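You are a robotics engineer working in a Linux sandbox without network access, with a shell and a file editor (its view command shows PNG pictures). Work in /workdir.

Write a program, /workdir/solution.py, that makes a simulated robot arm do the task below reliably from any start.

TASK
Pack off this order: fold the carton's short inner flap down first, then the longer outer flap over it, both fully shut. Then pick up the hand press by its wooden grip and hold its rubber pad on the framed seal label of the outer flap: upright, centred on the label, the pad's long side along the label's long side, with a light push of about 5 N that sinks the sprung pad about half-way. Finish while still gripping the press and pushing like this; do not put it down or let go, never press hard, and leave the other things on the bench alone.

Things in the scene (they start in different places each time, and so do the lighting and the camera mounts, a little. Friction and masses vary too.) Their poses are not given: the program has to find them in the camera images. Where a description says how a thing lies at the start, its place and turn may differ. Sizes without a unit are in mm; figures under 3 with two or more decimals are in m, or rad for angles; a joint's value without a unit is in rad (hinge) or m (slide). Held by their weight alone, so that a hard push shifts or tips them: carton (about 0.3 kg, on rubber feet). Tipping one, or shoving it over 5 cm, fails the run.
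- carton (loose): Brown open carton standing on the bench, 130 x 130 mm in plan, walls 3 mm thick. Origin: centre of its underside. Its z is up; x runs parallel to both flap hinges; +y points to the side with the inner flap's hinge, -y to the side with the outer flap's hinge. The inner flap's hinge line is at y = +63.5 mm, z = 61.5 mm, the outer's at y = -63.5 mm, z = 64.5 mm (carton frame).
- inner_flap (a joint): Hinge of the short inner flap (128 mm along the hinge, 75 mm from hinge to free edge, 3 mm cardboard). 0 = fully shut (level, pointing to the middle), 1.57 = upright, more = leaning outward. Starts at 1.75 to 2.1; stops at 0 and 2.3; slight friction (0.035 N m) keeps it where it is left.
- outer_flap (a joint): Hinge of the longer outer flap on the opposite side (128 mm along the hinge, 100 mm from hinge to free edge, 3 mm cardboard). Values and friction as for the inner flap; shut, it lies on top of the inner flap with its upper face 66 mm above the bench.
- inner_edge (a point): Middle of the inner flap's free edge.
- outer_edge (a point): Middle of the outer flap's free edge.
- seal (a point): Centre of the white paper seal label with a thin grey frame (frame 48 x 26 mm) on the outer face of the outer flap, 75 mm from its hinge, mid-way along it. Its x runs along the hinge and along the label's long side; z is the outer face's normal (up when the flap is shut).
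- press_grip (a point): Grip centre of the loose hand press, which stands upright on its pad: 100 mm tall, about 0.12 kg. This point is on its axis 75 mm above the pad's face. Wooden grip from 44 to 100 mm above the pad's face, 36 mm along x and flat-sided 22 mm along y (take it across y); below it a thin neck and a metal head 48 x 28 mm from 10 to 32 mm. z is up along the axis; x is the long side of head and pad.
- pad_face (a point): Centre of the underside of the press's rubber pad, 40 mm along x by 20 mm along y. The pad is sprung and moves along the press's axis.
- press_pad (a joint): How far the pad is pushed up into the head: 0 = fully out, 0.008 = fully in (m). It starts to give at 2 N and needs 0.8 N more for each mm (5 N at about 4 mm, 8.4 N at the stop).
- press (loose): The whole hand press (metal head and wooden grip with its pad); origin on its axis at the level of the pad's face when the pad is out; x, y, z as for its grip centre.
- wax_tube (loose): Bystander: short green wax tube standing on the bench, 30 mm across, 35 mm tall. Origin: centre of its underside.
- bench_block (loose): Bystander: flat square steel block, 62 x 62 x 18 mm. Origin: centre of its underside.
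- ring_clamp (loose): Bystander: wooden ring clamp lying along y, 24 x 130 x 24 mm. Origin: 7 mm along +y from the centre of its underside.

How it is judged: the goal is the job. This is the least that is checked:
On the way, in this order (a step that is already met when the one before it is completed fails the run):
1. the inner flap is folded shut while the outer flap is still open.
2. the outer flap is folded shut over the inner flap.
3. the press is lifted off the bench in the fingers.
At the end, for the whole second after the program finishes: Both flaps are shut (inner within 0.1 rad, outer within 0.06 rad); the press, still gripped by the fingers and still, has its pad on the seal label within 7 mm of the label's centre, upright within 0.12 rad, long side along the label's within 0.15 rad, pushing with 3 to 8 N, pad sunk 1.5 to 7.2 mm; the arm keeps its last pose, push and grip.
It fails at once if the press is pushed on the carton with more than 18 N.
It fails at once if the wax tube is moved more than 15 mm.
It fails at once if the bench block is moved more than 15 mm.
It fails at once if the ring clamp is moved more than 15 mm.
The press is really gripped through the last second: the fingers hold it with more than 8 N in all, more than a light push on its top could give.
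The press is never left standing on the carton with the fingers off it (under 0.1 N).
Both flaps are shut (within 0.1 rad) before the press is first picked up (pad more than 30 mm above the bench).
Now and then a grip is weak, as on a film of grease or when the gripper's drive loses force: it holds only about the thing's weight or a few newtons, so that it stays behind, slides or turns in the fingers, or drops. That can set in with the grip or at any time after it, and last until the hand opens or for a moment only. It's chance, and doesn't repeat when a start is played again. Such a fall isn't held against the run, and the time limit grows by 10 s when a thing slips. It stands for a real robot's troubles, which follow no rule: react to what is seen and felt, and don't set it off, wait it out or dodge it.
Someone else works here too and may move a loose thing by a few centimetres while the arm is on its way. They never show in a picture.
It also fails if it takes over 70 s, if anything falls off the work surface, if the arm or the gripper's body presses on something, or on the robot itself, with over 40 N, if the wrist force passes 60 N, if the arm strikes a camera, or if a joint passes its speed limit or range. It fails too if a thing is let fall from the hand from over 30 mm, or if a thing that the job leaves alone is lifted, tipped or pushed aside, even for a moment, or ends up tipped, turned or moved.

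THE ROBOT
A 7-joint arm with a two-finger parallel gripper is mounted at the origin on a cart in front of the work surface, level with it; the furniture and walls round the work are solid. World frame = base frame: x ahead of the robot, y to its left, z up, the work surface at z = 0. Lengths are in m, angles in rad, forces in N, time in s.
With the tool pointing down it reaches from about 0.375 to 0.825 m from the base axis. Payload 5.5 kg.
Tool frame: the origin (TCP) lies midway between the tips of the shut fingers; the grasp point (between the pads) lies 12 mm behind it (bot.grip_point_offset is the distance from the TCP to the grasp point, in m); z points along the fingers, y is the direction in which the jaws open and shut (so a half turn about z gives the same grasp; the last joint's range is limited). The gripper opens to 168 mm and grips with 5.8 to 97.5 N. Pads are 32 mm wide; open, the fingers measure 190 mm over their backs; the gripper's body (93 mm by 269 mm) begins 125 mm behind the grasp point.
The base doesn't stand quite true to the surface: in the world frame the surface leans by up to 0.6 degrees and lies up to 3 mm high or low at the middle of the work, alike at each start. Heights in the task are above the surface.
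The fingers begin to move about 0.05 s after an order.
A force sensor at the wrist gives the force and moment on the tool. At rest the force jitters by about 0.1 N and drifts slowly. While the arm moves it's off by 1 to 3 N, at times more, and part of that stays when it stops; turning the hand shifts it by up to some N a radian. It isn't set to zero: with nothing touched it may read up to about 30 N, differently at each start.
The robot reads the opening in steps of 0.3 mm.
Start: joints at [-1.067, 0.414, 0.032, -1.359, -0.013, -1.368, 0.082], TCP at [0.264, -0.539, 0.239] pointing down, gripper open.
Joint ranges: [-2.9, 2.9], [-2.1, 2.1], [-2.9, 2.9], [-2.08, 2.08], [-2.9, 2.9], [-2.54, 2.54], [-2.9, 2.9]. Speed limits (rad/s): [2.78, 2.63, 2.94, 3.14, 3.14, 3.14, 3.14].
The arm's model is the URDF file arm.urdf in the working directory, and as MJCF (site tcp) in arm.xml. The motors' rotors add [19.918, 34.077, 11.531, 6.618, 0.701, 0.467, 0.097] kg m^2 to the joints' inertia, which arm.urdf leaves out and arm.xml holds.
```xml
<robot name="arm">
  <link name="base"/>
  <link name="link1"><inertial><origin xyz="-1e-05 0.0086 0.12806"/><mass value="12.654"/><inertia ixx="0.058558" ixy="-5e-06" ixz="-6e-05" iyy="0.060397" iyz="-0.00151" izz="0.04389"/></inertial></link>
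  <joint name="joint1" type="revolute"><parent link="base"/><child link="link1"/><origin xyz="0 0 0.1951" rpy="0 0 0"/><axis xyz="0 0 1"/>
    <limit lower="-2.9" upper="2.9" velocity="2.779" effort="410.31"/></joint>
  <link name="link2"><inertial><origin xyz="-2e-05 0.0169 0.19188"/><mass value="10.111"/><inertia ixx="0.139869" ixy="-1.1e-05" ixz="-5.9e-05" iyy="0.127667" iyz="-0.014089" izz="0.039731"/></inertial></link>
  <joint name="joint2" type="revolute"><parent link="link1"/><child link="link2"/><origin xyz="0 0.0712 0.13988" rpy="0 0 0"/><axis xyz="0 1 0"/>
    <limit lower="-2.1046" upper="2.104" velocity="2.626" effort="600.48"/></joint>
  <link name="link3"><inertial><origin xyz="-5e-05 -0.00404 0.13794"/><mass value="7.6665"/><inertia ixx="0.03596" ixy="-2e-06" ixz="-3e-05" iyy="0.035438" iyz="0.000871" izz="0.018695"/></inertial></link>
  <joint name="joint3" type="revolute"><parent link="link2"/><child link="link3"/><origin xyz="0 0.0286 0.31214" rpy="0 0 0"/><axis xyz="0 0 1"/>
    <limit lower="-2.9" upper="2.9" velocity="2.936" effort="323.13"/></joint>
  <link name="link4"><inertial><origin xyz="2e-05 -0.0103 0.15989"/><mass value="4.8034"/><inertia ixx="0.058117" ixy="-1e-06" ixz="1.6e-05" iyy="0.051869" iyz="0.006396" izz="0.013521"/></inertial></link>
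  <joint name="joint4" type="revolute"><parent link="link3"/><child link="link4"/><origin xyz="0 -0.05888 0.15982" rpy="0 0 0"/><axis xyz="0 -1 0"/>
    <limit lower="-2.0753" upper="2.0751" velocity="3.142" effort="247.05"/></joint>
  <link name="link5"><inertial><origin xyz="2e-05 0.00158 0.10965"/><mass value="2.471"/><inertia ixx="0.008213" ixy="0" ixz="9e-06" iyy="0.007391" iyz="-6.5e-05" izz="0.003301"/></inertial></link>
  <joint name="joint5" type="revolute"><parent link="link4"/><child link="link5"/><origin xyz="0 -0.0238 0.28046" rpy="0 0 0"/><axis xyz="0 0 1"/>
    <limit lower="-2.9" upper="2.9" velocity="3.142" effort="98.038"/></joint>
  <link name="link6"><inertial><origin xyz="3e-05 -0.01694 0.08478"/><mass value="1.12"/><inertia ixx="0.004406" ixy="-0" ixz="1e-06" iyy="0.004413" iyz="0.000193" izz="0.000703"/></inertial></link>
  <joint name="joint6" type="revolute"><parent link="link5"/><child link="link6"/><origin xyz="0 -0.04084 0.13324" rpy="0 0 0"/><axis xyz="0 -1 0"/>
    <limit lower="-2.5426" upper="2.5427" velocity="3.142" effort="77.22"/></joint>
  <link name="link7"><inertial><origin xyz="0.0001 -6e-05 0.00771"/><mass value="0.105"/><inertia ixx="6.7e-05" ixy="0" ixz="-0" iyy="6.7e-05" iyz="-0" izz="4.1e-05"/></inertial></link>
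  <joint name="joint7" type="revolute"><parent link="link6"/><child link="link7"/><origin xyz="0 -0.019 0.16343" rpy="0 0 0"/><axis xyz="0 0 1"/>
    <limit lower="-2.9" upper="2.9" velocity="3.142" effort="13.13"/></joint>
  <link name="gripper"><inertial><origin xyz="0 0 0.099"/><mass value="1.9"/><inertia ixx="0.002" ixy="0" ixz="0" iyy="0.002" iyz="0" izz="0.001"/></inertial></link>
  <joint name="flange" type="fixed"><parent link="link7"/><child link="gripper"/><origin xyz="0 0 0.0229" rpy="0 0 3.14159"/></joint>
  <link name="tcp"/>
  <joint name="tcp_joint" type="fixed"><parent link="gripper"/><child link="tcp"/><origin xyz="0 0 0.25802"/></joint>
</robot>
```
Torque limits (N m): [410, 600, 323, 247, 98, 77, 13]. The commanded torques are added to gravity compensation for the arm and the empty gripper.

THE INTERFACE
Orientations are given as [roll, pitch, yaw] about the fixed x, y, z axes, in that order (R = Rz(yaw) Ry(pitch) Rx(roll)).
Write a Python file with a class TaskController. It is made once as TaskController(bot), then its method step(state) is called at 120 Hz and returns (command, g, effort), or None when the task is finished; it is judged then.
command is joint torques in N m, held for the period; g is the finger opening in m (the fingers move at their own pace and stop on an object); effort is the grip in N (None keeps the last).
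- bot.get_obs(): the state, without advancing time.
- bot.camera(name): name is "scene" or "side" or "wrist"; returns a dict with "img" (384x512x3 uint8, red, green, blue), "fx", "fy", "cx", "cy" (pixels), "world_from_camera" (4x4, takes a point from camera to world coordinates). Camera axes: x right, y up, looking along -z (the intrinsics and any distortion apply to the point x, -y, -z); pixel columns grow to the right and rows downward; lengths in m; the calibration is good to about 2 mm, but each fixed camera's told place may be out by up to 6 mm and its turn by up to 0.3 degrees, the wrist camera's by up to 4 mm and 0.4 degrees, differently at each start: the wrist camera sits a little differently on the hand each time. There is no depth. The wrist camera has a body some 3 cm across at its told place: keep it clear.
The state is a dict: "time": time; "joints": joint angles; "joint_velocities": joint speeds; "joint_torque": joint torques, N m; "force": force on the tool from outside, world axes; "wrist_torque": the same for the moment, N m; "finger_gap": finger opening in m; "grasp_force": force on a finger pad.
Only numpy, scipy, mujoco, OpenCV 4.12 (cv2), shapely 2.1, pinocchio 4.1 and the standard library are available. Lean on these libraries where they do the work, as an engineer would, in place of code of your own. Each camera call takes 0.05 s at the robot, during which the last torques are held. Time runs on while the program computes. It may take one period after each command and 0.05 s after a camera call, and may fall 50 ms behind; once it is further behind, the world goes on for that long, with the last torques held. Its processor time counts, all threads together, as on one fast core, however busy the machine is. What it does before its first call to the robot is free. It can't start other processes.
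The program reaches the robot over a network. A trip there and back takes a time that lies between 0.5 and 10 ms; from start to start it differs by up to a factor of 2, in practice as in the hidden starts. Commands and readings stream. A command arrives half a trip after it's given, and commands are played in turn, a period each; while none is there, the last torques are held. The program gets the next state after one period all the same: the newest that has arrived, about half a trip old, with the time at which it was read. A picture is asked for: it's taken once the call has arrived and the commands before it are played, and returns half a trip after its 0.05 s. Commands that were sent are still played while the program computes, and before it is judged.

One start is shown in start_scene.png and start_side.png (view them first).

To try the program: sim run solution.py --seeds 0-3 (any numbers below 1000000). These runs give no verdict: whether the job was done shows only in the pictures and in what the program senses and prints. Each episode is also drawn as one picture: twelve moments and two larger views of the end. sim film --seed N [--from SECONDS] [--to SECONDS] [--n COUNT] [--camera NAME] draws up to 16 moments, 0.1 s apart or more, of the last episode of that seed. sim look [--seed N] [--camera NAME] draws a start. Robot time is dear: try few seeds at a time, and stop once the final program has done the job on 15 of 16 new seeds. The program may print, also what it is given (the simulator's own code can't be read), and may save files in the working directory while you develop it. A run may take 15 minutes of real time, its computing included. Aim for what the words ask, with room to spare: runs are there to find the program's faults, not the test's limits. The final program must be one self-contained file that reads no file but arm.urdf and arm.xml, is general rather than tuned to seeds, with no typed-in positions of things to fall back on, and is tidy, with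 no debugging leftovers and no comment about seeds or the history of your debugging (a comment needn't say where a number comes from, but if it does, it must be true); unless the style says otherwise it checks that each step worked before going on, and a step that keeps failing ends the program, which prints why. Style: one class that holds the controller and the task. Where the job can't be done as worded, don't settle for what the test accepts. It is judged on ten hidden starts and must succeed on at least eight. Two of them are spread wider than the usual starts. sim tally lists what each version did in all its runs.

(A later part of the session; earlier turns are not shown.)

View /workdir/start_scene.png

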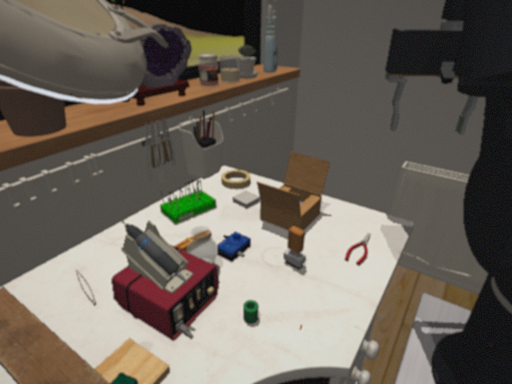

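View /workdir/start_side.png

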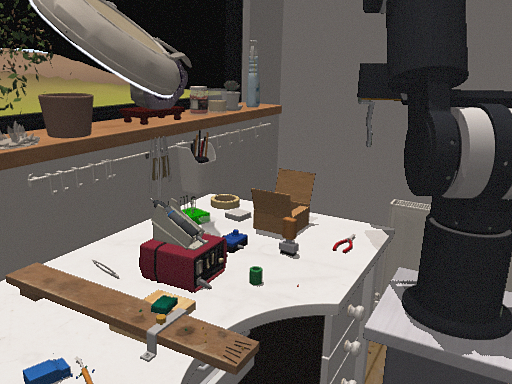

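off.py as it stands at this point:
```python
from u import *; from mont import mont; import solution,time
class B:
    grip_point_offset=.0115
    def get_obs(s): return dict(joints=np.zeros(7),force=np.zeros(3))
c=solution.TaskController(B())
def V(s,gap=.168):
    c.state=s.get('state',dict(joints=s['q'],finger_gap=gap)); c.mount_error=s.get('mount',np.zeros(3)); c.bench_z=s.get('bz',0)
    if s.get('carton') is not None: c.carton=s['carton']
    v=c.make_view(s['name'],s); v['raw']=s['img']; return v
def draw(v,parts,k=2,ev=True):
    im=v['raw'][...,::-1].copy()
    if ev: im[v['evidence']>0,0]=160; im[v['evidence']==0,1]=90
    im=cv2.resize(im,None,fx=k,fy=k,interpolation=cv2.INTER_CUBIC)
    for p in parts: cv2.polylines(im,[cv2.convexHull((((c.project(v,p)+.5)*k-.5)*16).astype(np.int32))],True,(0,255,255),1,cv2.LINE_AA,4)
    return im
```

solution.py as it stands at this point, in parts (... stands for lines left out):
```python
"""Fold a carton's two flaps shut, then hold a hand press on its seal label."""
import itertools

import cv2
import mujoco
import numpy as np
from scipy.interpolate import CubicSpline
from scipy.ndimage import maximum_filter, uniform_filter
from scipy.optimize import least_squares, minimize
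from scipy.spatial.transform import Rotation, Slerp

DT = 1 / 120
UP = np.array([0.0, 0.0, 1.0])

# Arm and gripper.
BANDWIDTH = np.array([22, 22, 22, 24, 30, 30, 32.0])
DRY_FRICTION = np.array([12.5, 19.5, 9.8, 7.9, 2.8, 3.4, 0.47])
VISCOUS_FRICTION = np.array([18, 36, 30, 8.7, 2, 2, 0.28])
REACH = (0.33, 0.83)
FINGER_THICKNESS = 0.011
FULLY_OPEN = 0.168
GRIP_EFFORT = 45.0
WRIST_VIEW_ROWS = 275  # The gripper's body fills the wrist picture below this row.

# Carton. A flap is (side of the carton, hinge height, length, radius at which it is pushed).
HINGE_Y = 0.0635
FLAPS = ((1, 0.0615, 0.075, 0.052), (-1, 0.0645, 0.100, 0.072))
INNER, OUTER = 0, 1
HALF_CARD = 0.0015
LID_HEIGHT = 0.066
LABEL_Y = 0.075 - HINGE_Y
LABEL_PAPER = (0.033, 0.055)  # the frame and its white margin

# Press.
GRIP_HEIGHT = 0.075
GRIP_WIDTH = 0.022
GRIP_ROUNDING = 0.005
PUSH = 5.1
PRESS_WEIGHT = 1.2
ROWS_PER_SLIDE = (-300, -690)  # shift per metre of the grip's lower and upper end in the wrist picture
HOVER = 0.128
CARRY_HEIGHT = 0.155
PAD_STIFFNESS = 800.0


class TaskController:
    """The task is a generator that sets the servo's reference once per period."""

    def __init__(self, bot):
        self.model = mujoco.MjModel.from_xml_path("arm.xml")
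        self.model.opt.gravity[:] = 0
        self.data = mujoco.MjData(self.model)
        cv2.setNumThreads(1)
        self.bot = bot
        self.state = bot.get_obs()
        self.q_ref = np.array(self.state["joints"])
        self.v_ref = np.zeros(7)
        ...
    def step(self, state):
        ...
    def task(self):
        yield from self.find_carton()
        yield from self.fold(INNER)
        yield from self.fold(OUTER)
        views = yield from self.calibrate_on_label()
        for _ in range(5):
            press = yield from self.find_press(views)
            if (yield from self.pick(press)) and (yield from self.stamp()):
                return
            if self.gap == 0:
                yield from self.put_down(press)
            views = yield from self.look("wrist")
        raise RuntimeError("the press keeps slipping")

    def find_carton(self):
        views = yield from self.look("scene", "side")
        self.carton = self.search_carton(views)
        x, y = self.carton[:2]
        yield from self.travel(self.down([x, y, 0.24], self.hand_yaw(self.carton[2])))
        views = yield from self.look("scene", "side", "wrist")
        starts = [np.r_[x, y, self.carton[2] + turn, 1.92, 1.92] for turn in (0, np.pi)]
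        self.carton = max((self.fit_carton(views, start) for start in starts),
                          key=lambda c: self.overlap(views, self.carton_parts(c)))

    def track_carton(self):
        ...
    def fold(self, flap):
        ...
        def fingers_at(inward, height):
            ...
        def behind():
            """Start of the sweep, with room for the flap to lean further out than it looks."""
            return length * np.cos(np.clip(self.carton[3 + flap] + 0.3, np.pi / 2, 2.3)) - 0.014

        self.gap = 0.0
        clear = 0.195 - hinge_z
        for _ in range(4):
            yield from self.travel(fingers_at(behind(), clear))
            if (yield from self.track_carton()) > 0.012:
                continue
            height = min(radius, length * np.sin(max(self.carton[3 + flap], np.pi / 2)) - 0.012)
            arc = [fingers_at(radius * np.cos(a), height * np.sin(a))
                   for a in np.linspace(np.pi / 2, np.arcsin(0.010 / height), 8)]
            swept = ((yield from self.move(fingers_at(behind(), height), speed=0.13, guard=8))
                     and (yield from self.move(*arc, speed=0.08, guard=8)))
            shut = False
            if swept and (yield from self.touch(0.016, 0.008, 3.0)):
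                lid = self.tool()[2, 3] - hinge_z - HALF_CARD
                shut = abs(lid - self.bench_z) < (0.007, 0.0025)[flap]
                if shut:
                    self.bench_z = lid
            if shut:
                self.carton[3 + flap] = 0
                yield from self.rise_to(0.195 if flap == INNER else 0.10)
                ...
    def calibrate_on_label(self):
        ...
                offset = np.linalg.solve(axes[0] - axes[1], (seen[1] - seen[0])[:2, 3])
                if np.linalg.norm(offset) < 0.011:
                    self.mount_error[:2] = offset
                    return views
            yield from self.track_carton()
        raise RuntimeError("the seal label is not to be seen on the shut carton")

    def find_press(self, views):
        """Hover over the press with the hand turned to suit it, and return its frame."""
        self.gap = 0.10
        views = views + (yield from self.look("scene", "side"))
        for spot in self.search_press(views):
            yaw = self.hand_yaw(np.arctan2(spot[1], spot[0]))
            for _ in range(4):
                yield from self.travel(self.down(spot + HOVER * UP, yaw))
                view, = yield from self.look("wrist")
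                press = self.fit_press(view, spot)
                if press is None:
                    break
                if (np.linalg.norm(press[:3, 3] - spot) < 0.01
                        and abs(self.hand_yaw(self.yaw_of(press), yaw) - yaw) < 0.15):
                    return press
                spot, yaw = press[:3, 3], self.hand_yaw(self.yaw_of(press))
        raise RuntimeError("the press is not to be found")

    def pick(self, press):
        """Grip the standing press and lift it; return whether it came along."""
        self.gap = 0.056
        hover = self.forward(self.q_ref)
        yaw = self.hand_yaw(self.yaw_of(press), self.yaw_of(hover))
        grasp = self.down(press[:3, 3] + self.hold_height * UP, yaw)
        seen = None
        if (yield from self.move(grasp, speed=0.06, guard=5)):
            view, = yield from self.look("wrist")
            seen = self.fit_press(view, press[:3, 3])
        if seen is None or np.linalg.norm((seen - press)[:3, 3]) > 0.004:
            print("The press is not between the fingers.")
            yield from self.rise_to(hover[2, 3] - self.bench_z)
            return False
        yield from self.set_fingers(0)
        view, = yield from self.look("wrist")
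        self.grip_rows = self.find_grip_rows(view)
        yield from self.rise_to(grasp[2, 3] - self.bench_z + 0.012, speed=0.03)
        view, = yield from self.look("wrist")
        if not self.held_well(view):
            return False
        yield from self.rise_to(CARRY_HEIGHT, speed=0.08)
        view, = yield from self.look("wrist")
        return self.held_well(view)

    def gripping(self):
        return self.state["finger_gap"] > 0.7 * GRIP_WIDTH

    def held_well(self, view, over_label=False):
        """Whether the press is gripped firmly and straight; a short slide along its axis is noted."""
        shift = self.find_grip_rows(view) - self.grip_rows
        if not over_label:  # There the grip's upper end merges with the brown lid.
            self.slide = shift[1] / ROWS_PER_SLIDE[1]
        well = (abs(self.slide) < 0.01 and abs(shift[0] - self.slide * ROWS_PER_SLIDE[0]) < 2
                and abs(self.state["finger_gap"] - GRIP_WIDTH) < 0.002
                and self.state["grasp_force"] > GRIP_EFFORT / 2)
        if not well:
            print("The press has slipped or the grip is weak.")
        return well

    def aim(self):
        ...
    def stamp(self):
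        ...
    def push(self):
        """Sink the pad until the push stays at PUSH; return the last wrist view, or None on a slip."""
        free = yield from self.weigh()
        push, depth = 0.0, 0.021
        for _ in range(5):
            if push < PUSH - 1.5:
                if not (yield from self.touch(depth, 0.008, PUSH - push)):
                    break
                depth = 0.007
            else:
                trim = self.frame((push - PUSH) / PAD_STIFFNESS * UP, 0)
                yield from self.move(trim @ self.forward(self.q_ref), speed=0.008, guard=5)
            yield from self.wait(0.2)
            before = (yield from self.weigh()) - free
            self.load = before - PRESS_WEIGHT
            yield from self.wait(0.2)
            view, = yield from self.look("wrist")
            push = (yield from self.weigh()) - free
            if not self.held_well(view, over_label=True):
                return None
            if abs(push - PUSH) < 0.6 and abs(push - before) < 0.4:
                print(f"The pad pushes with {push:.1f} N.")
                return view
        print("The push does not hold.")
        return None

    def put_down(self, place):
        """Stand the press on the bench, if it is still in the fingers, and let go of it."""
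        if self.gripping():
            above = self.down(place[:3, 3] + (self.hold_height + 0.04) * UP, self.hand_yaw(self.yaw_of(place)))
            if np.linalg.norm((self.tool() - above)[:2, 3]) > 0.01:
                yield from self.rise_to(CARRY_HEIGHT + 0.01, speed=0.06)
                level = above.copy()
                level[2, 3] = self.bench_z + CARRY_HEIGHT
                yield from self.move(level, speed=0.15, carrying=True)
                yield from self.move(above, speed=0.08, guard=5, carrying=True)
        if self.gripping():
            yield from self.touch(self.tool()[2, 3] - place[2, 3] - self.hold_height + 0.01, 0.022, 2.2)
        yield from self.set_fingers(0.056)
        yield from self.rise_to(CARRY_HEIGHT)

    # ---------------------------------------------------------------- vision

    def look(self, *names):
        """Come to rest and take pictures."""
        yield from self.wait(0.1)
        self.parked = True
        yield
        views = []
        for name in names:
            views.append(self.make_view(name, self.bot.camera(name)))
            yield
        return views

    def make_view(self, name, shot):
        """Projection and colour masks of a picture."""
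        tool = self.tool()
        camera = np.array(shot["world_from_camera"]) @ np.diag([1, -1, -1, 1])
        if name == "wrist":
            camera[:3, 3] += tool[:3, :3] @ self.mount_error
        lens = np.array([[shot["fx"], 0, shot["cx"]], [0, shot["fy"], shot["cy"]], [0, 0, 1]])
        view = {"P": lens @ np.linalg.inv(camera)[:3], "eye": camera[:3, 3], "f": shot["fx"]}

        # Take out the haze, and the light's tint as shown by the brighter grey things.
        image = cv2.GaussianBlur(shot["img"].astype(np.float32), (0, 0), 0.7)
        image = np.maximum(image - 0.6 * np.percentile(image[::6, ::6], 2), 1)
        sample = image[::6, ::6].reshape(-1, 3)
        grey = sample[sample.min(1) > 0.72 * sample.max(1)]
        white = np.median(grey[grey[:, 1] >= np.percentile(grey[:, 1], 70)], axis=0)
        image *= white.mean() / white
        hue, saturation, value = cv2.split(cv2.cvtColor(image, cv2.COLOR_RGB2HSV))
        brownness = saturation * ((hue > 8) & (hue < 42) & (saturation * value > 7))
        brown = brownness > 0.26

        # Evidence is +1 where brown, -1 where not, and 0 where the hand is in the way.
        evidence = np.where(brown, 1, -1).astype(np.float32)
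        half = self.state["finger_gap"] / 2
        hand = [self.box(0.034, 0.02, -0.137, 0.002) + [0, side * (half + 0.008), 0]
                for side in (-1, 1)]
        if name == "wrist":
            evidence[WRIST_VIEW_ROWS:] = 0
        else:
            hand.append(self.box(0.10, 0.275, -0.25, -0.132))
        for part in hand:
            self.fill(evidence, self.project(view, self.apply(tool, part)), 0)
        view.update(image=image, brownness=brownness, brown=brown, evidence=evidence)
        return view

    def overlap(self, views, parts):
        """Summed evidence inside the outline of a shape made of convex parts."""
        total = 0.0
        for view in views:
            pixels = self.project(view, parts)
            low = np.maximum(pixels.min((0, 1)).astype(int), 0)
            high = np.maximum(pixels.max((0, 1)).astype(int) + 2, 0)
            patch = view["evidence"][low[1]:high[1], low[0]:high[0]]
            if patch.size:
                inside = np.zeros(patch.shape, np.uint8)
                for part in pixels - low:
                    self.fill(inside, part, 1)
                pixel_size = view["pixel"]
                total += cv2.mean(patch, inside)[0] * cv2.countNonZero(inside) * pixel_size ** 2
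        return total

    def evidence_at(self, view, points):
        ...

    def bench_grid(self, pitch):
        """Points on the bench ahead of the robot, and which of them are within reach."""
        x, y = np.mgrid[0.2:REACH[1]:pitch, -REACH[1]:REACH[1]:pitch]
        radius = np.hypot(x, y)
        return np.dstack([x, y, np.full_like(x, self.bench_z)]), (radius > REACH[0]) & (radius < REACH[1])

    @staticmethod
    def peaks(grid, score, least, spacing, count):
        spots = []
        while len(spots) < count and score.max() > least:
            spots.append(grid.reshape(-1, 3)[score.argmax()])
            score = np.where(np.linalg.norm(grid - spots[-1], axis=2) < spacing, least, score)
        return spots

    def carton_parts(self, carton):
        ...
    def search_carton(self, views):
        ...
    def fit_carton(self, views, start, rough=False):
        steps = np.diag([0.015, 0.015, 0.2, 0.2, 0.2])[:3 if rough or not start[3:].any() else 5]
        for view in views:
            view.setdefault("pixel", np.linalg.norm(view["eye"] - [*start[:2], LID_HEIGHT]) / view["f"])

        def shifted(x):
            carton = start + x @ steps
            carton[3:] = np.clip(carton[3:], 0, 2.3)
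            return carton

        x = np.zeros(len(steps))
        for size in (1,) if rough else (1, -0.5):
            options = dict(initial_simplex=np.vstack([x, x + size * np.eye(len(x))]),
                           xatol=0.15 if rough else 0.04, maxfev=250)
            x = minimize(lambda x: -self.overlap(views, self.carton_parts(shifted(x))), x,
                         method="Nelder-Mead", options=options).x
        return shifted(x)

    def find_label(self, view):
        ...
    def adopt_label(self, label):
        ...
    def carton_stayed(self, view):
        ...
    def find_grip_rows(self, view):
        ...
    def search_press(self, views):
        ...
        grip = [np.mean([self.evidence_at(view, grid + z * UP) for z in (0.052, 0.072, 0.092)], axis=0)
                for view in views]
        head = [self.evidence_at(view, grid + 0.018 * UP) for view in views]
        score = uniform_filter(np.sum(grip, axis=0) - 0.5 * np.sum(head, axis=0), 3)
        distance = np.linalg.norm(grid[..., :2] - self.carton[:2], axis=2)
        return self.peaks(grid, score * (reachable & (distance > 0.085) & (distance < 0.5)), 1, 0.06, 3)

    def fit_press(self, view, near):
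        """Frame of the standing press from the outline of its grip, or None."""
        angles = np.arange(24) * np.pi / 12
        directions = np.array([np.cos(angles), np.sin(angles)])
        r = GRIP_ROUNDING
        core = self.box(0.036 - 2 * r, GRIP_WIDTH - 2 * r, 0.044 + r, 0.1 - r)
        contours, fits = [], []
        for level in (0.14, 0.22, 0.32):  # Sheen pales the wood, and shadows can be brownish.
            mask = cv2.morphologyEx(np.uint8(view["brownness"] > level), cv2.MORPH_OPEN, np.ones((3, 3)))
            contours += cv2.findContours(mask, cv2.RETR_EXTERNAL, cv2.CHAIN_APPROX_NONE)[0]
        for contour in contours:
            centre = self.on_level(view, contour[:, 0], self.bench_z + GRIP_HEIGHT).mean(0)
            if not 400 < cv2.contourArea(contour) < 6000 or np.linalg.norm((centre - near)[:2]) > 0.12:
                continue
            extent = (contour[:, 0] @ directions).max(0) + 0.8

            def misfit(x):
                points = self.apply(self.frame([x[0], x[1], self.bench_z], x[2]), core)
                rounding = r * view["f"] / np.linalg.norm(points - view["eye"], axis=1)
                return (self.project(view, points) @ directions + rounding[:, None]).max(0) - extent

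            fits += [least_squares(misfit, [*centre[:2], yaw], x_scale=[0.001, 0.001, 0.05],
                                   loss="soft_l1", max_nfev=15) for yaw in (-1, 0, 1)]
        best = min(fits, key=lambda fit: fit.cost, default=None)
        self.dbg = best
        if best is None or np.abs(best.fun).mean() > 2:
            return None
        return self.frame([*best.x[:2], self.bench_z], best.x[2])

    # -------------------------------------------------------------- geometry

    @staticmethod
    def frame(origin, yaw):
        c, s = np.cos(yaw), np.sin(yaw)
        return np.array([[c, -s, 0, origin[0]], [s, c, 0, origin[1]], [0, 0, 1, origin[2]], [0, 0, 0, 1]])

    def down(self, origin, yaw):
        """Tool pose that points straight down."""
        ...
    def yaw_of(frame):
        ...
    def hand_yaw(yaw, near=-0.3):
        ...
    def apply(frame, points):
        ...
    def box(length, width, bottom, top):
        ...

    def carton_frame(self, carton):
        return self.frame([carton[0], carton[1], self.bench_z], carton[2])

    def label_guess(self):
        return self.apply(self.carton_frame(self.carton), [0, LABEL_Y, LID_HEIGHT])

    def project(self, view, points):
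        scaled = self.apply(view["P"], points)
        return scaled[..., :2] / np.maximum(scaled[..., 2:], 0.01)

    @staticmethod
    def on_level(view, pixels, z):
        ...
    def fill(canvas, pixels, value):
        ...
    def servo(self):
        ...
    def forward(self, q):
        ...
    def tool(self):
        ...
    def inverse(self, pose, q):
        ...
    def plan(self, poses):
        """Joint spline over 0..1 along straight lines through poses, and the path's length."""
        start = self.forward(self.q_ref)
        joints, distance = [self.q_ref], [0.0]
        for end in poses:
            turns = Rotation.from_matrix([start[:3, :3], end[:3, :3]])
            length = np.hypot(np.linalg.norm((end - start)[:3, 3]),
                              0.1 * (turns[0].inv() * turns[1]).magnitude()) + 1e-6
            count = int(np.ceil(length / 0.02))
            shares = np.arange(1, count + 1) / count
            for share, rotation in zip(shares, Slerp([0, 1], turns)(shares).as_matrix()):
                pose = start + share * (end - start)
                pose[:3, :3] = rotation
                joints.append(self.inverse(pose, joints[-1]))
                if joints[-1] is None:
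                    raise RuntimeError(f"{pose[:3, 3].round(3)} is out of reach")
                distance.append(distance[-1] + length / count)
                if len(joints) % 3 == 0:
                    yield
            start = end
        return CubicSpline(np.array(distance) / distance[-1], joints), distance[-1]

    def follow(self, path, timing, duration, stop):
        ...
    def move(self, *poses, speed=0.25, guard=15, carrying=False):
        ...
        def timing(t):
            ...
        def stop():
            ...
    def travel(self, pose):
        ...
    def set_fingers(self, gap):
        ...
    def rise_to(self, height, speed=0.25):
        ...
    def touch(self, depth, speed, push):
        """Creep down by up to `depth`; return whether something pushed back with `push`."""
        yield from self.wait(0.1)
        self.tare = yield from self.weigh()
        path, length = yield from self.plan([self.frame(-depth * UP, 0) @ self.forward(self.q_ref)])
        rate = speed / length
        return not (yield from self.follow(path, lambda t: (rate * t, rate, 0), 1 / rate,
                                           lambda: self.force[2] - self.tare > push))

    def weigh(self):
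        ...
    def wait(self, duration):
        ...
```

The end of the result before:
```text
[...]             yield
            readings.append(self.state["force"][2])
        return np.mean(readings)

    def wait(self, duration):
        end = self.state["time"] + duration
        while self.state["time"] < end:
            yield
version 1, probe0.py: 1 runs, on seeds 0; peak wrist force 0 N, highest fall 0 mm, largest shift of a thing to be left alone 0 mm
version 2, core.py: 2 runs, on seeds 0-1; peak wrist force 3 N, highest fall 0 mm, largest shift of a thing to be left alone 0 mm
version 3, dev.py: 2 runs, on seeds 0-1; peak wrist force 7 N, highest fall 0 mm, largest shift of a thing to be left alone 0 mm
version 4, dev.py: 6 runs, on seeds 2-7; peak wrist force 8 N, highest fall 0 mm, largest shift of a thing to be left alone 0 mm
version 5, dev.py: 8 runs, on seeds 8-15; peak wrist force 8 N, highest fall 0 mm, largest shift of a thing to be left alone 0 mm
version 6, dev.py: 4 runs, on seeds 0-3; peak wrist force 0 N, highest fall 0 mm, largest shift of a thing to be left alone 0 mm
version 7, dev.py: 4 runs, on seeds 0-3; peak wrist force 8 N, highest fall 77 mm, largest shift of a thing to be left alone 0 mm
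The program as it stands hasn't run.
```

```bash
cd /workdir; cp solution.py v1.py; python3 - <<'E'
s=open('solution.py').read()
def R(a,b):
    global s
    assert s.count(a)>=1,a
    s=s.replace(a,b)
def B(a,b,t):
    global s
    i=s.index(a); s=s[:i]+t+s[s.index(b,i):]
R("from scipy.ndimage import maximum_filter, uniform_filter","from scipy.ndimage import uniform_filter")
R("from scipy.spatial.transform import Rotation, Slerp","from scipy.spatial import KDTree, geometric_slerp\nfrom scipy.spatial.transform import Rotation")
B("# Press.","class TaskController",'''# Press.
GRIP_HEIGHT = 0.075
GRIP_WIDTH = 0.022
GRIP_ROUNDING = 0.005
PRESS_WEIGHT = 1.2
PAD_STIFFNESS = 800.0
PUSH = 5.1
HOVER = 0.128  # of the TCP above the surface on which the press rests
CARRY_HEIGHT = 0.155  # of the TCP: the pad clears the lid and the gripper passes under the lamp
ROWS_PER_SLIDE = (-300, -690)  # wrist picture rows per metre, for the grip's lower and upper end
# Ways in which the press can rest, as (rotation, height of its origin): upright, on edge, flat.
RESTS = ((np.eye(3), 0.0),
         (np.array([[0, 0, 1], [0, 1, 0], [-1, 0, 0]]), 0.024),
         (np.array([[0, 0, 1], [1, 0, 0], [0, 1, 0]]), 0.014))


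''')
B("        views = yield from self.calibrate_on_label()","    def find_carton",'''        views = yield from self.calibrate_on_label()
        home, view = yield from self.find_press(views)
        clearing = self.find_clearing(view, home[:3, 3])
        press = home
        for _ in range(6):
            if press[2, 2] < 0.5:
                print("The press has toppled; standing it up.")
                yield from self.stand_up(press, clearing)
            elif (yield from self.pick(press)) and (yield from self.stamp()):
                print("Done: the press is held on the label.")
                return
            else:
                yield from self.put_down(home)
            yield from self.let_go()
            press, _ = yield from self.find_press((yield from self.look("wrist")), near_hand=True)
        raise RuntimeError("the press keeps slipping")

''')
B("    def find_press(","    def pick(",'''    def find_press(self, views, near_hand=False):
        """Hover over the press with the hand turned to suit it; return its frame and the view."""
        self.gap = 0.12
        press = self.fit_press(views[-1], self.tool()[:3, 3], fallen=True) if near_hand else None
        if press is not None:
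            guesses = [press]
        else:
            spots = self.search_press(views + (yield from self.look("scene", "side")))
            guesses = [self.frame(spot, np.arctan2(spot[1], spot[0])) for spot in spots]
        for press in guesses:
            for _ in range(4):
                hover = self.above_grip(press, HOVER)
                level = hover.copy()
                level[2, 3] = max(hover[2, 3], self.tool()[2, 3])
                yield from self.travel(level if near_hand else hover)
                view, = yield from self.look("wrist")
                press = self.fit_press(view, hover[:3, 3], fallen=near_hand)
                if press is None:
                    break
                offset = np.linalg.inv(hover) @ self.above_grip(press, HOVER)
                if np.linalg.norm(offset[:3, 3]) < 0.01 and abs(offset[1, 0]) < 0.15:
                    return press, view
        raise RuntimeError("the press is not to be found")

''')
R('''        hover = self.forward(self.q_ref)
        yaw = self.hand_yaw(self.yaw_of(press), self.yaw_of(hover))
        grasp = self.down(press[:3, 3] + self.hold_height * UP, yaw)
''','''        grasp = self.above_grip(press, self.hold_height, self.yaw_of(self.tool()))
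''')
R("seen = self.fit_press(view, press[:3, 3])","seen = self.fit_press(view, press[:3, 3], fallen=self.on_lid(press[:3, 3]))")
R('''            yield from self.rise_to(hover[2, 3] - self.bench_z)
''','')
R('''        return self.state["finger_gap"] > 0.7 * GRIP_WIDTH''','''        return self.gap == 0 and self.state["finger_gap"] > 0.7 * GRIP_WIDTH''')
R("> GRIP_EFFORT / 2","> 0.8 * GRIP_EFFORT")
B("    def put_down(","    # ---------------------------------------------------------------- vision",'''    def put_down(self, place):
        """Stand the press back in its place on the bench, if it is still in the fingers."""
        level = self.above_grip(place, CARRY_HEIGHT)
        if self.gripping() and np.linalg.norm((self.tool() - level)[:2, 3]) > 0.03:
            yield from self.rise_to(CARRY_HEIGHT + 0.01, speed=0.06)
            yield from self.move(level, speed=0.15, guard=6, carrying=True)
            yield from self.move(self.above_grip(place, self.hold_height + 0.04),
                                 speed=0.08, guard=5, carrying=True)
        if self.gripping():
            yield from self.touch(self.tool()[2, 3] - place[2, 3] - self.hold_height + 0.02, 0.022, 2.5)

    def let_go(self):
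        """Open the hand and raise it, pointing down, clear of wherever the press may stand."""
        yield from self.set_fingers(0.06)
        by_carton = np.linalg.norm(self.tool()[:2, 3] - self.carton[:2]) < 0.13
        yield from self.rise_to(LID_HEIGHT + HOVER if by_carton else HOVER + 0.01)
        tool = self.tool()
        if tool[2, 2] > -0.99:
            yield from self.travel(self.down(tool[:3, 3], self.yaw_of(tool)))
        yield from self.set_fingers(0.12)

    def stand_up(self, press, clearing):
        """Lay the toppled press in the clearing, grip it aslant and roll it upright; stop on a slip."""
        # The hand is to lean to the robot's right, away from the lamp, so the grip has to point there.
        outward = np.arctan2(clearing[1], clearing[0])
        turn = (outward + np.pi / 2 - np.arctan2(press[1, 2], press[0, 2])) % (2 * np.pi) - np.pi
        ahead, left = self.frame(clearing, outward)[:3, :2].T
        grip = self.apply(press, GRIP_HEIGHT * UP)
        axis_height = grip[2] - self.surface_under(grip)
        tips = max(axis_height - 0.012, 0.004)
        take = self.above_grip(press, tips, outward - turn / 2)
        grip = clearing - 0.025 * left + axis_height * UP
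        lay = self.down(grip + (tips - axis_height) * UP, self.yaw_of(take) + turn)
        aslant = self.turned(self.raised(lay, 0.0135 - tips), grip, 0.6 * ahead)
        upright = self.turned(aslant, grip, np.pi * (UP - left) / np.sqrt(2))

        def carry(*poses, speed=0.1):
            for pose in poses:
                if not (yield from self.move(pose, speed=speed, guard=12, carrying=True)):
                    return False
            return True

        self.gap = 0.06
        yield from self.travel(self.raised(take, 0.1))
        if not (yield from self.move(take, speed=0.08, guard=6)):
            return
        yield from self.set_fingers(0)
        over = self.raised(lay, 0.085)
        if not (yield from carry(self.raised(take, over[2, 3] - take[2, 3]), over, self.raised(lay, 0.005))):
            return
        yield from self.touch(0.007, 0.012, 2.5)
        yield from self.set_fingers(0.06)
        yield from self.travel(aslant)
        yield from self.set_fingers(0)
        standing = GRIP_HEIGHT - axis_height
        if (yield from carry(self.raised(aslant, 0.09), self.raised(upright, 0.09),
                             self.raised(upright, standing + 0.008), speed=0.14)):
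            yield from self.touch(0.016, 0.015, 2.5)

''')
R("self.carton[3 + flap] = 0\n","self.carton[3:4 + flap] = 0\n");R("else 0.10)","else 0.115)")
# vision
R('''"f": shot["fx"]}
''','''"f": shot["fx"]}
        middle, = self.on_level(view, [lens[:2, 2]], self.bench_z)
        view["pixel_area"] = (np.linalg.norm(middle - view["eye"]) / view["f"]) ** 2
''')
R('''                pixel_size = view["pixel"]
''','');R("pixel_size ** 2",'view["pixel_area"]')
R('''        for view in views:
            view.setdefault("pixel", np.linalg.norm(view["eye"] - [*start[:2], LID_HEIGHT]) / view["f"])
''','')
R("view.update(image=image, brownness=brownness, brown=brown, evidence=evidence)",'''view.update(image=image, brownness=brownness, brown=brown, evidence=evidence,
                    lightness=value / white.mean(), coloured=(saturation > 0.4) & (value > 20))''')
B("    def fit_press(","    # -------------------------------------------------------------- geometry",'''    def grip_outlines(self, view, fallen):
        """Outlines that may be the grip's. Sheen pales the wood, so several thresholds are tried."""
        masks = [view["brownness"] > level for level in (0.14, 0.22, 0.32)]
        if fallen and view["brown"].any():  # Against the carton, the wood is the redder brown.
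            red, green, _ = cv2.split(cv2.GaussianBlur(view["image"], (0, 0), 1))
            redness = (red - green) / (red + green)
            card = np.percentile(redness[view["brown"]], 40)
            masks += [view["brown"] & (redness > card + step) for step in (0.025, 0.04, 0.055)]
        for mask in masks:
            mask = cv2.morphologyEx(mask.astype(np.uint8), cv2.MORPH_OPEN, np.ones((3, 3)))
            for contour in cv2.findContours(mask, cv2.RETR_EXTERNAL, cv2.CHAIN_APPROX_NONE)[0]:
                if 400 < cv2.contourArea(contour) < 6000:
                    yield contour[:, 0]

    def fit_press(self, view, near, fallen=False):
        """Frame of the press, or None. One that has fallen may lie on its side or rest on the lid."""
        best, least = None, 2.0
        for outline in self.grip_outlines(view, fallen):
            for surface in (self.bench_z, self.bench_z + LID_HEIGHT)[:1 + fallen]:
                for rotation, height in RESTS if fallen else RESTS[:1]:
                    z = surface + height + GRIP_HEIGHT * rotation[2, 2]
                    grip = self.on_level(view, outline, z).mean(0)
                    if np.linalg.norm((grip - near)[:2]) > 0.16 or self.surface_under(grip) != surface:
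                        continue
                    press, misfit = self.fit_outline(view, outline, grip, rotation)
                    if misfit < least:
                        best, least = press, misfit
        return best

    def fit_outline(self, view, outline, grip, rotation):
        """Shift and turn the resting press until its grip fits an outline; return frame and misfit."""
        angles = np.arange(24) * np.pi / 12
        directions = np.array([np.cos(angles), np.sin(angles)])
        extent = (outline @ directions).max(0) + 0.8
        r = GRIP_ROUNDING
        core = self.box(0.036 - 2 * r, GRIP_WIDTH - 2 * r, 0.044 + r, 0.1 - r)

        def press_at(x, y, yaw):
            press = self.frame([x, y, grip[2]], yaw)
            press[:3, :3] = press[:3, :3] @ rotation
            return press @ self.frame(-GRIP_HEIGHT * UP, 0)

        def misfit(x):
            points = self.apply(press_at(*x), core)
            rounding = r * view["f"] / np.linalg.norm(points - view["eye"], axis=1)
            return (self.project(view, points) @ directions + rounding[:, None]).max(0) - extent

        def pad_lightness(press):
            pad = self.apply(press, 0.005 * UP) + 0.008 * UP
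            return cv2.getRectSubPix(view["lightness"], (3, 3), tuple(self.project(view, pad))).mean()

        fit = min((least_squares(misfit, [*grip[:2], yaw], x_scale=[0.001, 0.001, 0.05],
                                 loss="soft_l1", max_nfev=15) for yaw in (-1, 0, 1)),
                  key=lambda fit: fit.cost)
        press = press_at(*fit.x)
        if press[2, 2] < 0.5:  # The black pad tells which way round it lies.
            press = min(press, press_at(*fit.x + [0, 0, np.pi]), key=pad_lightness)
            if pad_lightness(press) > 0.35:
                return None, np.inf
        return press, np.abs(fit.fun).mean()

    def find_clearing(self, view, near):
        """The spot of bench close to `near` that is furthest from the carton and the coloured things."""
        rows, columns = np.nonzero((view["coloured"] & ~view["brown"] & (view["evidence"] != 0))[::3, ::3])
        things = self.on_level(view, 3 * np.c_[columns, rows], self.bench_z)
        lid = np.c_[np.mgrid[-0.065:0.065:7j, -0.065:0.065:7j].reshape(2, -1).T, np.zeros(49)]
        things = np.vstack([things, self.apply(self.carton_frame(self.carton), lid)])
        grid, _ = self.bench_grid(0.01)
        spots = grid[np.linalg.norm(grid - near, axis=2) < 0.08]
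        cramped = np.maximum(0.42 - np.linalg.norm(spots, axis=1), 0)
        return spots[np.argmax(KDTree(things).query(spots)[0] - 2 * cramped)]

''')
R('''    def project(self''','''    def on_lid(self, point):
        local = self.apply(np.linalg.inv(self.carton_frame(self.carton)), point)
        return bool(np.abs(local[:2]).max() < 0.065)

    def surface_under(self, point):
        return self.bench_z + LID_HEIGHT * self.on_lid(point)

    def above_grip(self, press, height, near=USUAL_YAW):
        """Tool pose with the jaws across the grip, at a height above what the press rests on."""
        grip = self.apply(press, GRIP_HEIGHT * UP)
        x, y = press[:2, 0 if press[2, 2] > 0.5 else 2]
        return self.down([*grip[:2], self.surface_under(grip) + height], self.hand_yaw(np.arctan2(y, x), near))

    def project(self''')
R('''    @staticmethod
    def yaw_of(''','''    def raised(self, pose, height):
        return self.frame(height * UP, 0) @ pose

    def turned(self, pose, pivot, rotation_vector):
        turn = self.frame(pivot, 0)
        turn[:3, :3] = Rotation.from_rotvec(rotation_vector).as_matrix()
        return turn @ self.frame(-pivot, 0) @ pose

    @staticmethod
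    def yaw_of(''')
R("near=-0.3","near=USUAL_YAW")
R("FULLY_OPEN = 0.168\n","FULLY_OPEN = 0.168\nUSUAL_YAW = -0.3  # keeps the wrist camera outward and a little away from the lamp\n")
R('''                trim = self.frame((push - PUSH) / PAD_STIFFNESS * UP, 0)
                yield from self.move(trim @ self.forward(self.q_ref), speed''','''                trimmed = self.raised(self.forward(self.q_ref), (push - PUSH) / PAD_STIFFNESS)
                yield from self.move(trimmed, speed''')
R("self.frame(-depth * UP, 0) @ self.forward(self.q_ref)","self.raised(self.forward(self.q_ref), -depth)")
R("self.tare","free")
B("            turns = Rotation.from_matrix([start","                pose = start + share",'''            # With these signs the hand turns through yaw 0 and does not wind up the last joint.
            ends = Rotation.from_matrix([start[:3, :3], end[:3, :3]]).as_quat()
            ends *= np.sign(ends[:, :1])
            angle = 2 * np.arccos(min(ends[0] @ ends[1], 1))
            length = np.hypot(np.linalg.norm((end - start)[:3, 3]), 0.1 * angle) + 1e-6
            count = int(np.ceil(length / 0.02))
            shares = np.arange(1, count + 1) / count
            for share, rotation in zip(shares, Rotation.from_quat(geometric_slerp(*ends, shares)).as_matrix()):
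''')
open('solution.py','w').write(s)
E
cat > kin.py <<'E'
from off import *; import glob
log,sh=pickle.load(open('data/r57064.pkl','rb'))
for s in [s for s in sh if s['name']=='wrist' and s['t']>43]:
    v=V(s);t=time.time();p=c.fit_press(v,fk(s['q'])[:3,3],True);print(s['t'],fk(s['q'])[:3,3],None if p is None else p[:3].ravel(),time.time()-t)
    if p is not None: P=p
for f in sorted(glob.glob('data/r*')):
    log,sh=pickle.load(open(f,'rb'))
    w=[s for s in sh if s['name']=='wrist' and .09<s['state']['finger_gap']<.11 and s['t']<21][-1]
    v=V(w);p=c.fit_press(v,fk(w['q'])[:3,3],True);print(f,p[:3,3],p[2,2],c.find_clearing(v,p[:3,3]),c.carton[:2])
# kinematic dry run of stand_up
for cl in ([.42,0,0],[.40,-.13,0],[.48,-.1,0],[.39,.05,0]):
  for a in np.arange(0,6.3,1.05):
    p=c.turned(P,np.array([.42,-.2,0]),[0,0,a]); c.carton=np.array([.6,-.35,0,0,0.])
    c.q_ref=c.inverse(c.above_grip(p,.13),c.inverse(c.down([.42,-.2,.13],-.3),np.array([0,.41,0,-1.36,0,-1.37,0])))
    c.state=dict(time=0,joints=c.q_ref,force=np.zeros(3),finger_gap=.022);Q=[];Vv=[]
    def g():
        yield from c.stand_up(p,np.array(cl,float)); yield from c.let_go()
    try:
        for _ in g(): c.state=dict(c.state,time=c.state['time']+1/120,joints=c.q_ref);Q.append(c.q_ref);Vv.append(c.v_ref)
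    except RuntimeError as e: print(e)
    print(cl,round(c.state['time'],1),np.abs(Q).max(0).round(2),np.abs(Vv).max().round(2))
for z in (.063,.125,.155,.24):
    q=np.array([0,.41,0,-1.36,0,-1.37,0]);r=.5
    while q is not None: r-=.01;q=c.inverse(c.down([r,0,z],0),q)
    print(z,r)
E
python3 kin.py
```

```text
43.5083 [ 0.5078 -0.2724  0.1552] None 0.08135271072387695
44.6917 [ 0.4701 -0.1825  0.1283] None 0.15924859046936035
45.3333 [ 0.5237 -0.1523  0.1282] None 0.0039958953857421875
47.0667 [ 0.3322 -0.1275  0.1281] None 0.2210702896118164
data/r08083.pkl [ 0.4195 -0.0168 -0.    ] 1.0 [ 0.41 -0.09 -0.  ] [ 0.5283 -0.3043]
data/r09833.pkl [ 0.4223  0.0326 -0.0003] 1.0 [ 0.43   -0.03   -0.0003] [ 0.451  -0.2331]
data/r39931.pkl [ 0.4681 -0.0501  0.0004] 1.0 [ 0.41   -0.1     0.0004] [ 0.5853 -0.2478]
data/r43749.pkl [ 0.4382 -0.092   0.0002] 1.0 [ 0.42   -0.02    0.0002] [ 0.5456 -0.2535]
data/r45805.pkl [ 0.4438  0.0338 -0.    ] 1.0 [ 0.42 -0.04 -0.  ] [ 0.5122 -0.2651]
data/r48424.pkl [0.4525 0.0067 0.0002] 1.0 [ 0.42   -0.01    0.0002] [ 0.5228 -0.1598]
data/r51564.pkl [ 0.4304  0.0559 -0.    ] 1.0 [ 0.43  0.04 -0.  ] [ 0.4583 -0.1383]
data/r56325.pkl [0.4304 0.0263 0.0001] 1.0 [ 0.42   -0.02    0.0001] [ 0.5083 -0.1968]
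data/r57064.pkl [ 0.478  -0.1093  0.0002] 1.0 [ 0.41   -0.11    0.0002] [ 0.5571 -0.2751]
data/r57581.pkl [ 0.4049 -0.1145  0.0001] 1.0 [ 0.42   -0.04    0.0001] [ 0.5039 -0.2116]
data/r60828.pkl [ 0.4644  0.022  -0.0002] 1.0 [ 0.42   -0.04   -0.0002] [ 0.5004 -0.2985]
data/r63892.pkl [ 0.4599 -0.1064 -0.0004] 1.0 [ 0.4    -0.13   -0.0004] [ 0.4678 -0.3521]
data/r64447.pkl [ 0.4552  0.07   -0.0001] 1.0 [ 0.42    0.02   -0.0001] [ 0.4565 -0.1504]
data/r67520.pkl [ 0.425   0.0206 -0.0005] 1.0 [ 0.42   -0.05   -0.0005] [ 0.4221 -0.2801]
data/r71535.pkl [0.4623 0.01   0.0004] 1.0 [ 0.43   -0.06    0.0004] [ 0.5964 -0.2816]
data/r95482.pkl [0.4868 0.038  0.    ] 1.0 [ 0.44 -0.01  0.  ] [ 0.5123 -0.2461]
Traceback (most recent call last):
  File "/workdir/kin.py", line 13, in <module>
    p=c.turned(P,np.array([.42,-.2,0]),[0,0,a]); c.carton=np.array([.6,-.35,0,0,0.])
               ^
NameError: name 'P' is not defined. Did you mean: 'p'?
```

```bash
cd /workdir; python3 -c "
from off import *
log,sh=pickle.load(open('data/r57064.pkl','rb'))
ims=[]
fo=c.fit_outline
def f(v,o,g,r):
    x=fo(v,o,g,r);print('  ',len(o),g,r[2],x[1]);return x
c.fit_outline=f
gr=cv2.getRectSubPix
def g(*a):
    r=gr(*a);print('     ',np.round(a[2]),r.mean());return r
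cv2.getRectSubPix=g
w=[s for s in sh if s['name']=='wrist' and s['t']>43]
for s in w:
    v=V(s);ims.append(draw(v,[]))
    if s is w[-1]: solution.RESTS=solution.RESTS[:2];c.fit_press(v,fk(s['q'])[:3,3],True)
mont(ims,'m1.png',2,.8)
" | head -30
```

View /workdir/m1.png

```text
   153 [ 0.235  -0.1658  0.0752] [0. 0. 1.] 3.4715266413819243
      [391. 297.] 0.27688545
      [262. 287.] 0.27474335
      [262. 287.] 0.27474335
   153 [ 0.2047 -0.1673  0.0242] [-1  0  0] 2.468820598523205
   135 [ 0.372  -0.2157  0.0752] [0. 0. 1.] 2.896210306371609
      [369. 185.] 0.9812358
      [292.  63.] 0.95805657
      [292.  63.] 0.95805657
   135 [ 0.3659 -0.226   0.0242] [-1  0  0] inf
   152 [ 0.2348 -0.1658  0.0752] [0. 0. 1.] 3.5025860853495434
      [392. 297.] 0.2770454
      [262. 288.] 0.25492164
      [262. 288.] 0.25492164
   152 [ 0.2045 -0.1673  0.0242] [-1  0  0] 2.4305791157419603
   139 [ 0.3721 -0.2154  0.0752] [0. 0. 1.] 2.7426318061560564
      [369. 186.] 0.9836006
      [292.  63.] 0.9600744
      [292.  63.] 0.9600744
   139 [ 0.3661 -0.2258  0.0242] [-1  0  0] inf
   153 [ 0.2346 -0.1659  0.0752] [0. 0. 1.] 3.2569422373517476
      [267. 289.] 0.22366555
      [397. 297.] 0.2701075
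      [267. 289.] 0.22366555
   153 [ 0.2044 -0.1675  0.0242] [-1  0  0] 2.18030841756542
   125 [ 0.371  -0.2173  0.0752] [0. 0. 1.] 2.8949014871200958
      [368. 187.] 0.9881969
      [297.  62.] 0.76790667
      [297.  62.] 0.76790667
   125 [ 0.3648 -0.228   0.0242] [-1  0  0] inf
```

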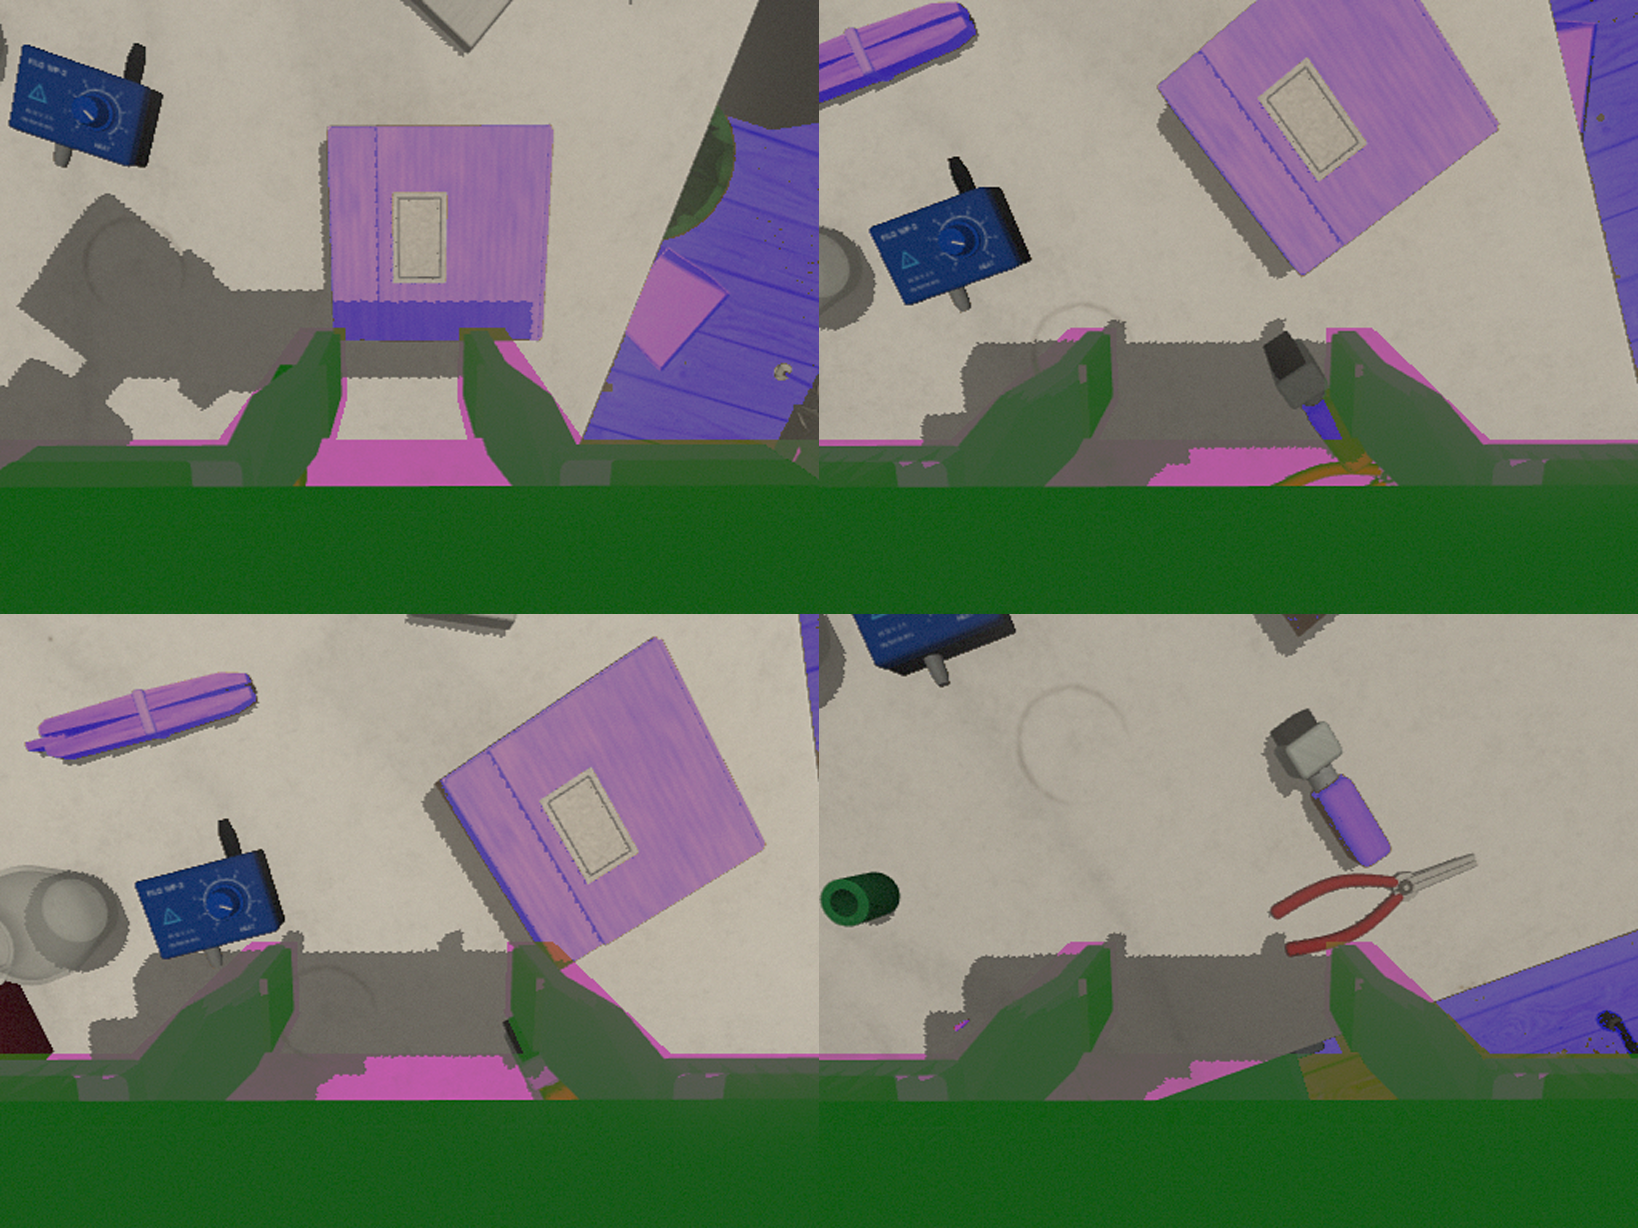

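```bash
cd /workdir; python3 - <<'E'
s=open('solution.py').read()
def R(a,b):
    global s
    assert s.count(a)>=1,a
    s=s.replace(a,b)
def B(a,b,t):
    global s
    i=s.index(a); s=s[:i]+t+s[s.index(b,i):]
R("height of its origin","height of its grip");R("(np.eye(3), 0.0)","(np.eye(3), GRIP_HEIGHT)");R("]]), 0.024)","]]), 0.020)");R("]]), 0.014)","]]), 0.012)")
R('''                    z = surface + height + GRIP_HEIGHT * rotation[2, 2]
                    grip = self.on_level(view, outline, z).mean(0)
                    if np.linalg.norm((grip - near)[:2]) > 0.16 or self.surface_under(grip) != surface:
''','''                    grip = self.on_level(view, outline, surface + height).mean(0)
                    if (np.linalg.norm((grip - near)[:2]) > 0.16 or np.linalg.norm(grip[:2]) < REACH[0]
                            or self.surface_under(grip) != surface):
''')
R('''            pad = self.apply(press, 0.005 * UP) + 0.008 * UP
            return cv2.getRectSubPix(view["lightness"], (3, 3), tuple(self.project(view, pad))).mean()
''','''            pad = self.project(view, self.apply(press, 0.005 * UP) + 0.008 * UP)
            return np.percentile(cv2.getRectSubPix(view["lightness"], (19, 19), tuple(pad)), 8)
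''')
B("    def find_press(","    def pick(",'''    def find_press(self, views, fallen=False):
        """Hover over the press with the hand turned to suit it; return its frame and the view."""
        self.gap = 0.12
        spots = self.search_press(views + (yield from self.look("scene", "side")))
        guesses = [self.frame(spot, np.arctan2(spot[1], spot[0])) for spot in spots]
        if fallen:  # Look under the hand first, then behind it.
            hand = self.tool()
            radius = np.linalg.norm(hand[:2, 3])
            guesses[:0] = [self.frame(hand[:3, 3] * share, self.yaw_of(hand))
                           for share in (1, max(radius - 0.1, 0.36) / radius)]
        for press in guesses:
            for _ in range(4):
                hover = self.above_grip(press, HOVER)
                extra = max(self.tool()[2, 3] - hover[2, 3], 0) if fallen else 0
                yield from self.travel(self.raised(hover, extra))
                view, = yield from self.look("wrist")
                press = self.fit_press(view, hover[:3, 3], fallen)
                if press is None:
                    break
                offset = np.linalg.inv(hover) @ self.above_grip(press, HOVER)
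                if np.linalg.norm(offset[:3, 3]) < 0.01 and abs(offset[1, 0]) < 0.15:
                    return press, view
        raise RuntimeError("the press is not to be found")

''')
R("near_hand=True","fallen=True")
R('''        seen = None
        if (yield from self.move(grasp, speed=0.06''','''        seen = None
        if (yield from self.move(grasp, speed=0.065''')
open('solution.py','w').write(s)
E
sed -i "/^for f in sorted/,+3d" kin.py; python3 kin.py
```

```text
43.5083 [ 0.5078 -0.2724  0.1552] None 0.09847593307495117
44.6917 [ 0.4701 -0.1825  0.1283] [ 0.     -0.2577  0.9662  0.2932  0.      0.9662  0.2577 -0.2446 -1.      0.      0.      0.0202] 0.2068617343902588
45.3333 [ 0.5237 -0.1523  0.1282] None 0.004688262939453125
47.0667 [ 0.3322 -0.1275  0.1281] [ 0.      0.2367 -0.9716  0.4417  0.     -0.9716 -0.2367 -0.2077 -1.      0.      0.      0.0202] 0.20305705070495605
[0.42, 0, 0] 17.0 [0.69 0.81 0.5  1.98 0.69 1.57 2.48] 1.99
[0.42, 0, 0] 19.5 [0.69 0.81 0.5  1.98 0.69 1.57 2.48] 2.06
[0.42, 0, 0] 17.1 [0.74 0.81 0.5  1.98 0.77 1.56 2.63] 1.99
[0.42, 0, 0] 17.3 [0.74 0.81 0.5  1.98 0.77 1.56 2.63] 1.99
[0.42, 0, 0] 20.6 [0.74 0.81 0.5  1.98 0.77 1.56 2.63] 2.06
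[0.42, 0, 0] 17.4 [0.69 0.81 0.58 1.98 0.69 1.57 2.48] 1.99
[0.4, -0.13, 0] 15.8 [1.01 0.81 0.49 1.98 0.69 1.57 2.48] 1.99
[0.4, -0.13, 0] 15.9 [1.05 0.81 0.49 1.98 0.77 1.56 2.63] 1.99
[0.4, -0.13, 0] 16.4 [1.05 0.81 0.49 1.98 0.77 1.56 2.63] 1.99
[0.4, -0.13, 0] 17.2 [1.05 0.81 0.49 1.98 0.77 1.56 2.63] 1.99
[0.4, -0.13, 0] 17.7 [1.01 0.81 0.49 1.98 0.69 1.57 2.48] 1.99
[0.4, -0.13, 0] 16.6 [1.01 0.81 0.58 1.98 0.69 1.57 2.48] 1.99
[0.48, -0.1, 0] 16.2 [0.83 0.88 0.42 1.97 0.74 1.63 2.38] 1.7
[0.48, -0.1, 0] 18.4 [0.83 0.88 0.1  1.91 0.74 1.63 2.38] 2.06
[0.48, -0.1, 0] 16.1 [0.87 0.87 0.1  1.91 0.79 1.6  2.53] 1.95
[0.48, -0.1, 0] 16.7 [0.87 0.87 0.1  1.91 0.79 1.6  2.53] 1.95
[0.48, -0.1, 0] 20.4 [0.87 0.87 0.33 1.96 0.79 1.6  2.53] 2.06
[0.48, -0.1, 0] 16.8 [0.83 0.88 0.58 1.98 0.74 1.63 2.38] 1.7
[0.39, 0.05, 0] 17.8 [0.7  0.79 0.69 1.99 0.67 1.55 2.54] 2.04
[0.39, 0.05, 0] 20.4 [0.7  0.79 0.69 1.99 0.67 1.55 2.54] 2.06
[0.39, 0.05, 0] 17.9 [0.7  0.78 0.69 1.99 0.77 1.55 2.66] 2.04
[0.39, 0.05, 0] 17.9 [0.7  0.78 0.69 1.99 0.77 1.55 2.66] 2.04
[0.39, 0.05, 0] 21.1 [0.7  0.78 0.69 1.99 0.77 1.55 2.66] 2.06
[0.39, 0.05, 0] 18.1 [0.7  0.79 0.69 1.99 0.67 1.55 2.54] 2.04
0.063 0.2999999999999998
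0.125 0.2699999999999998
0.155 0.24999999999999978
0.24 0.24999999999999978
```

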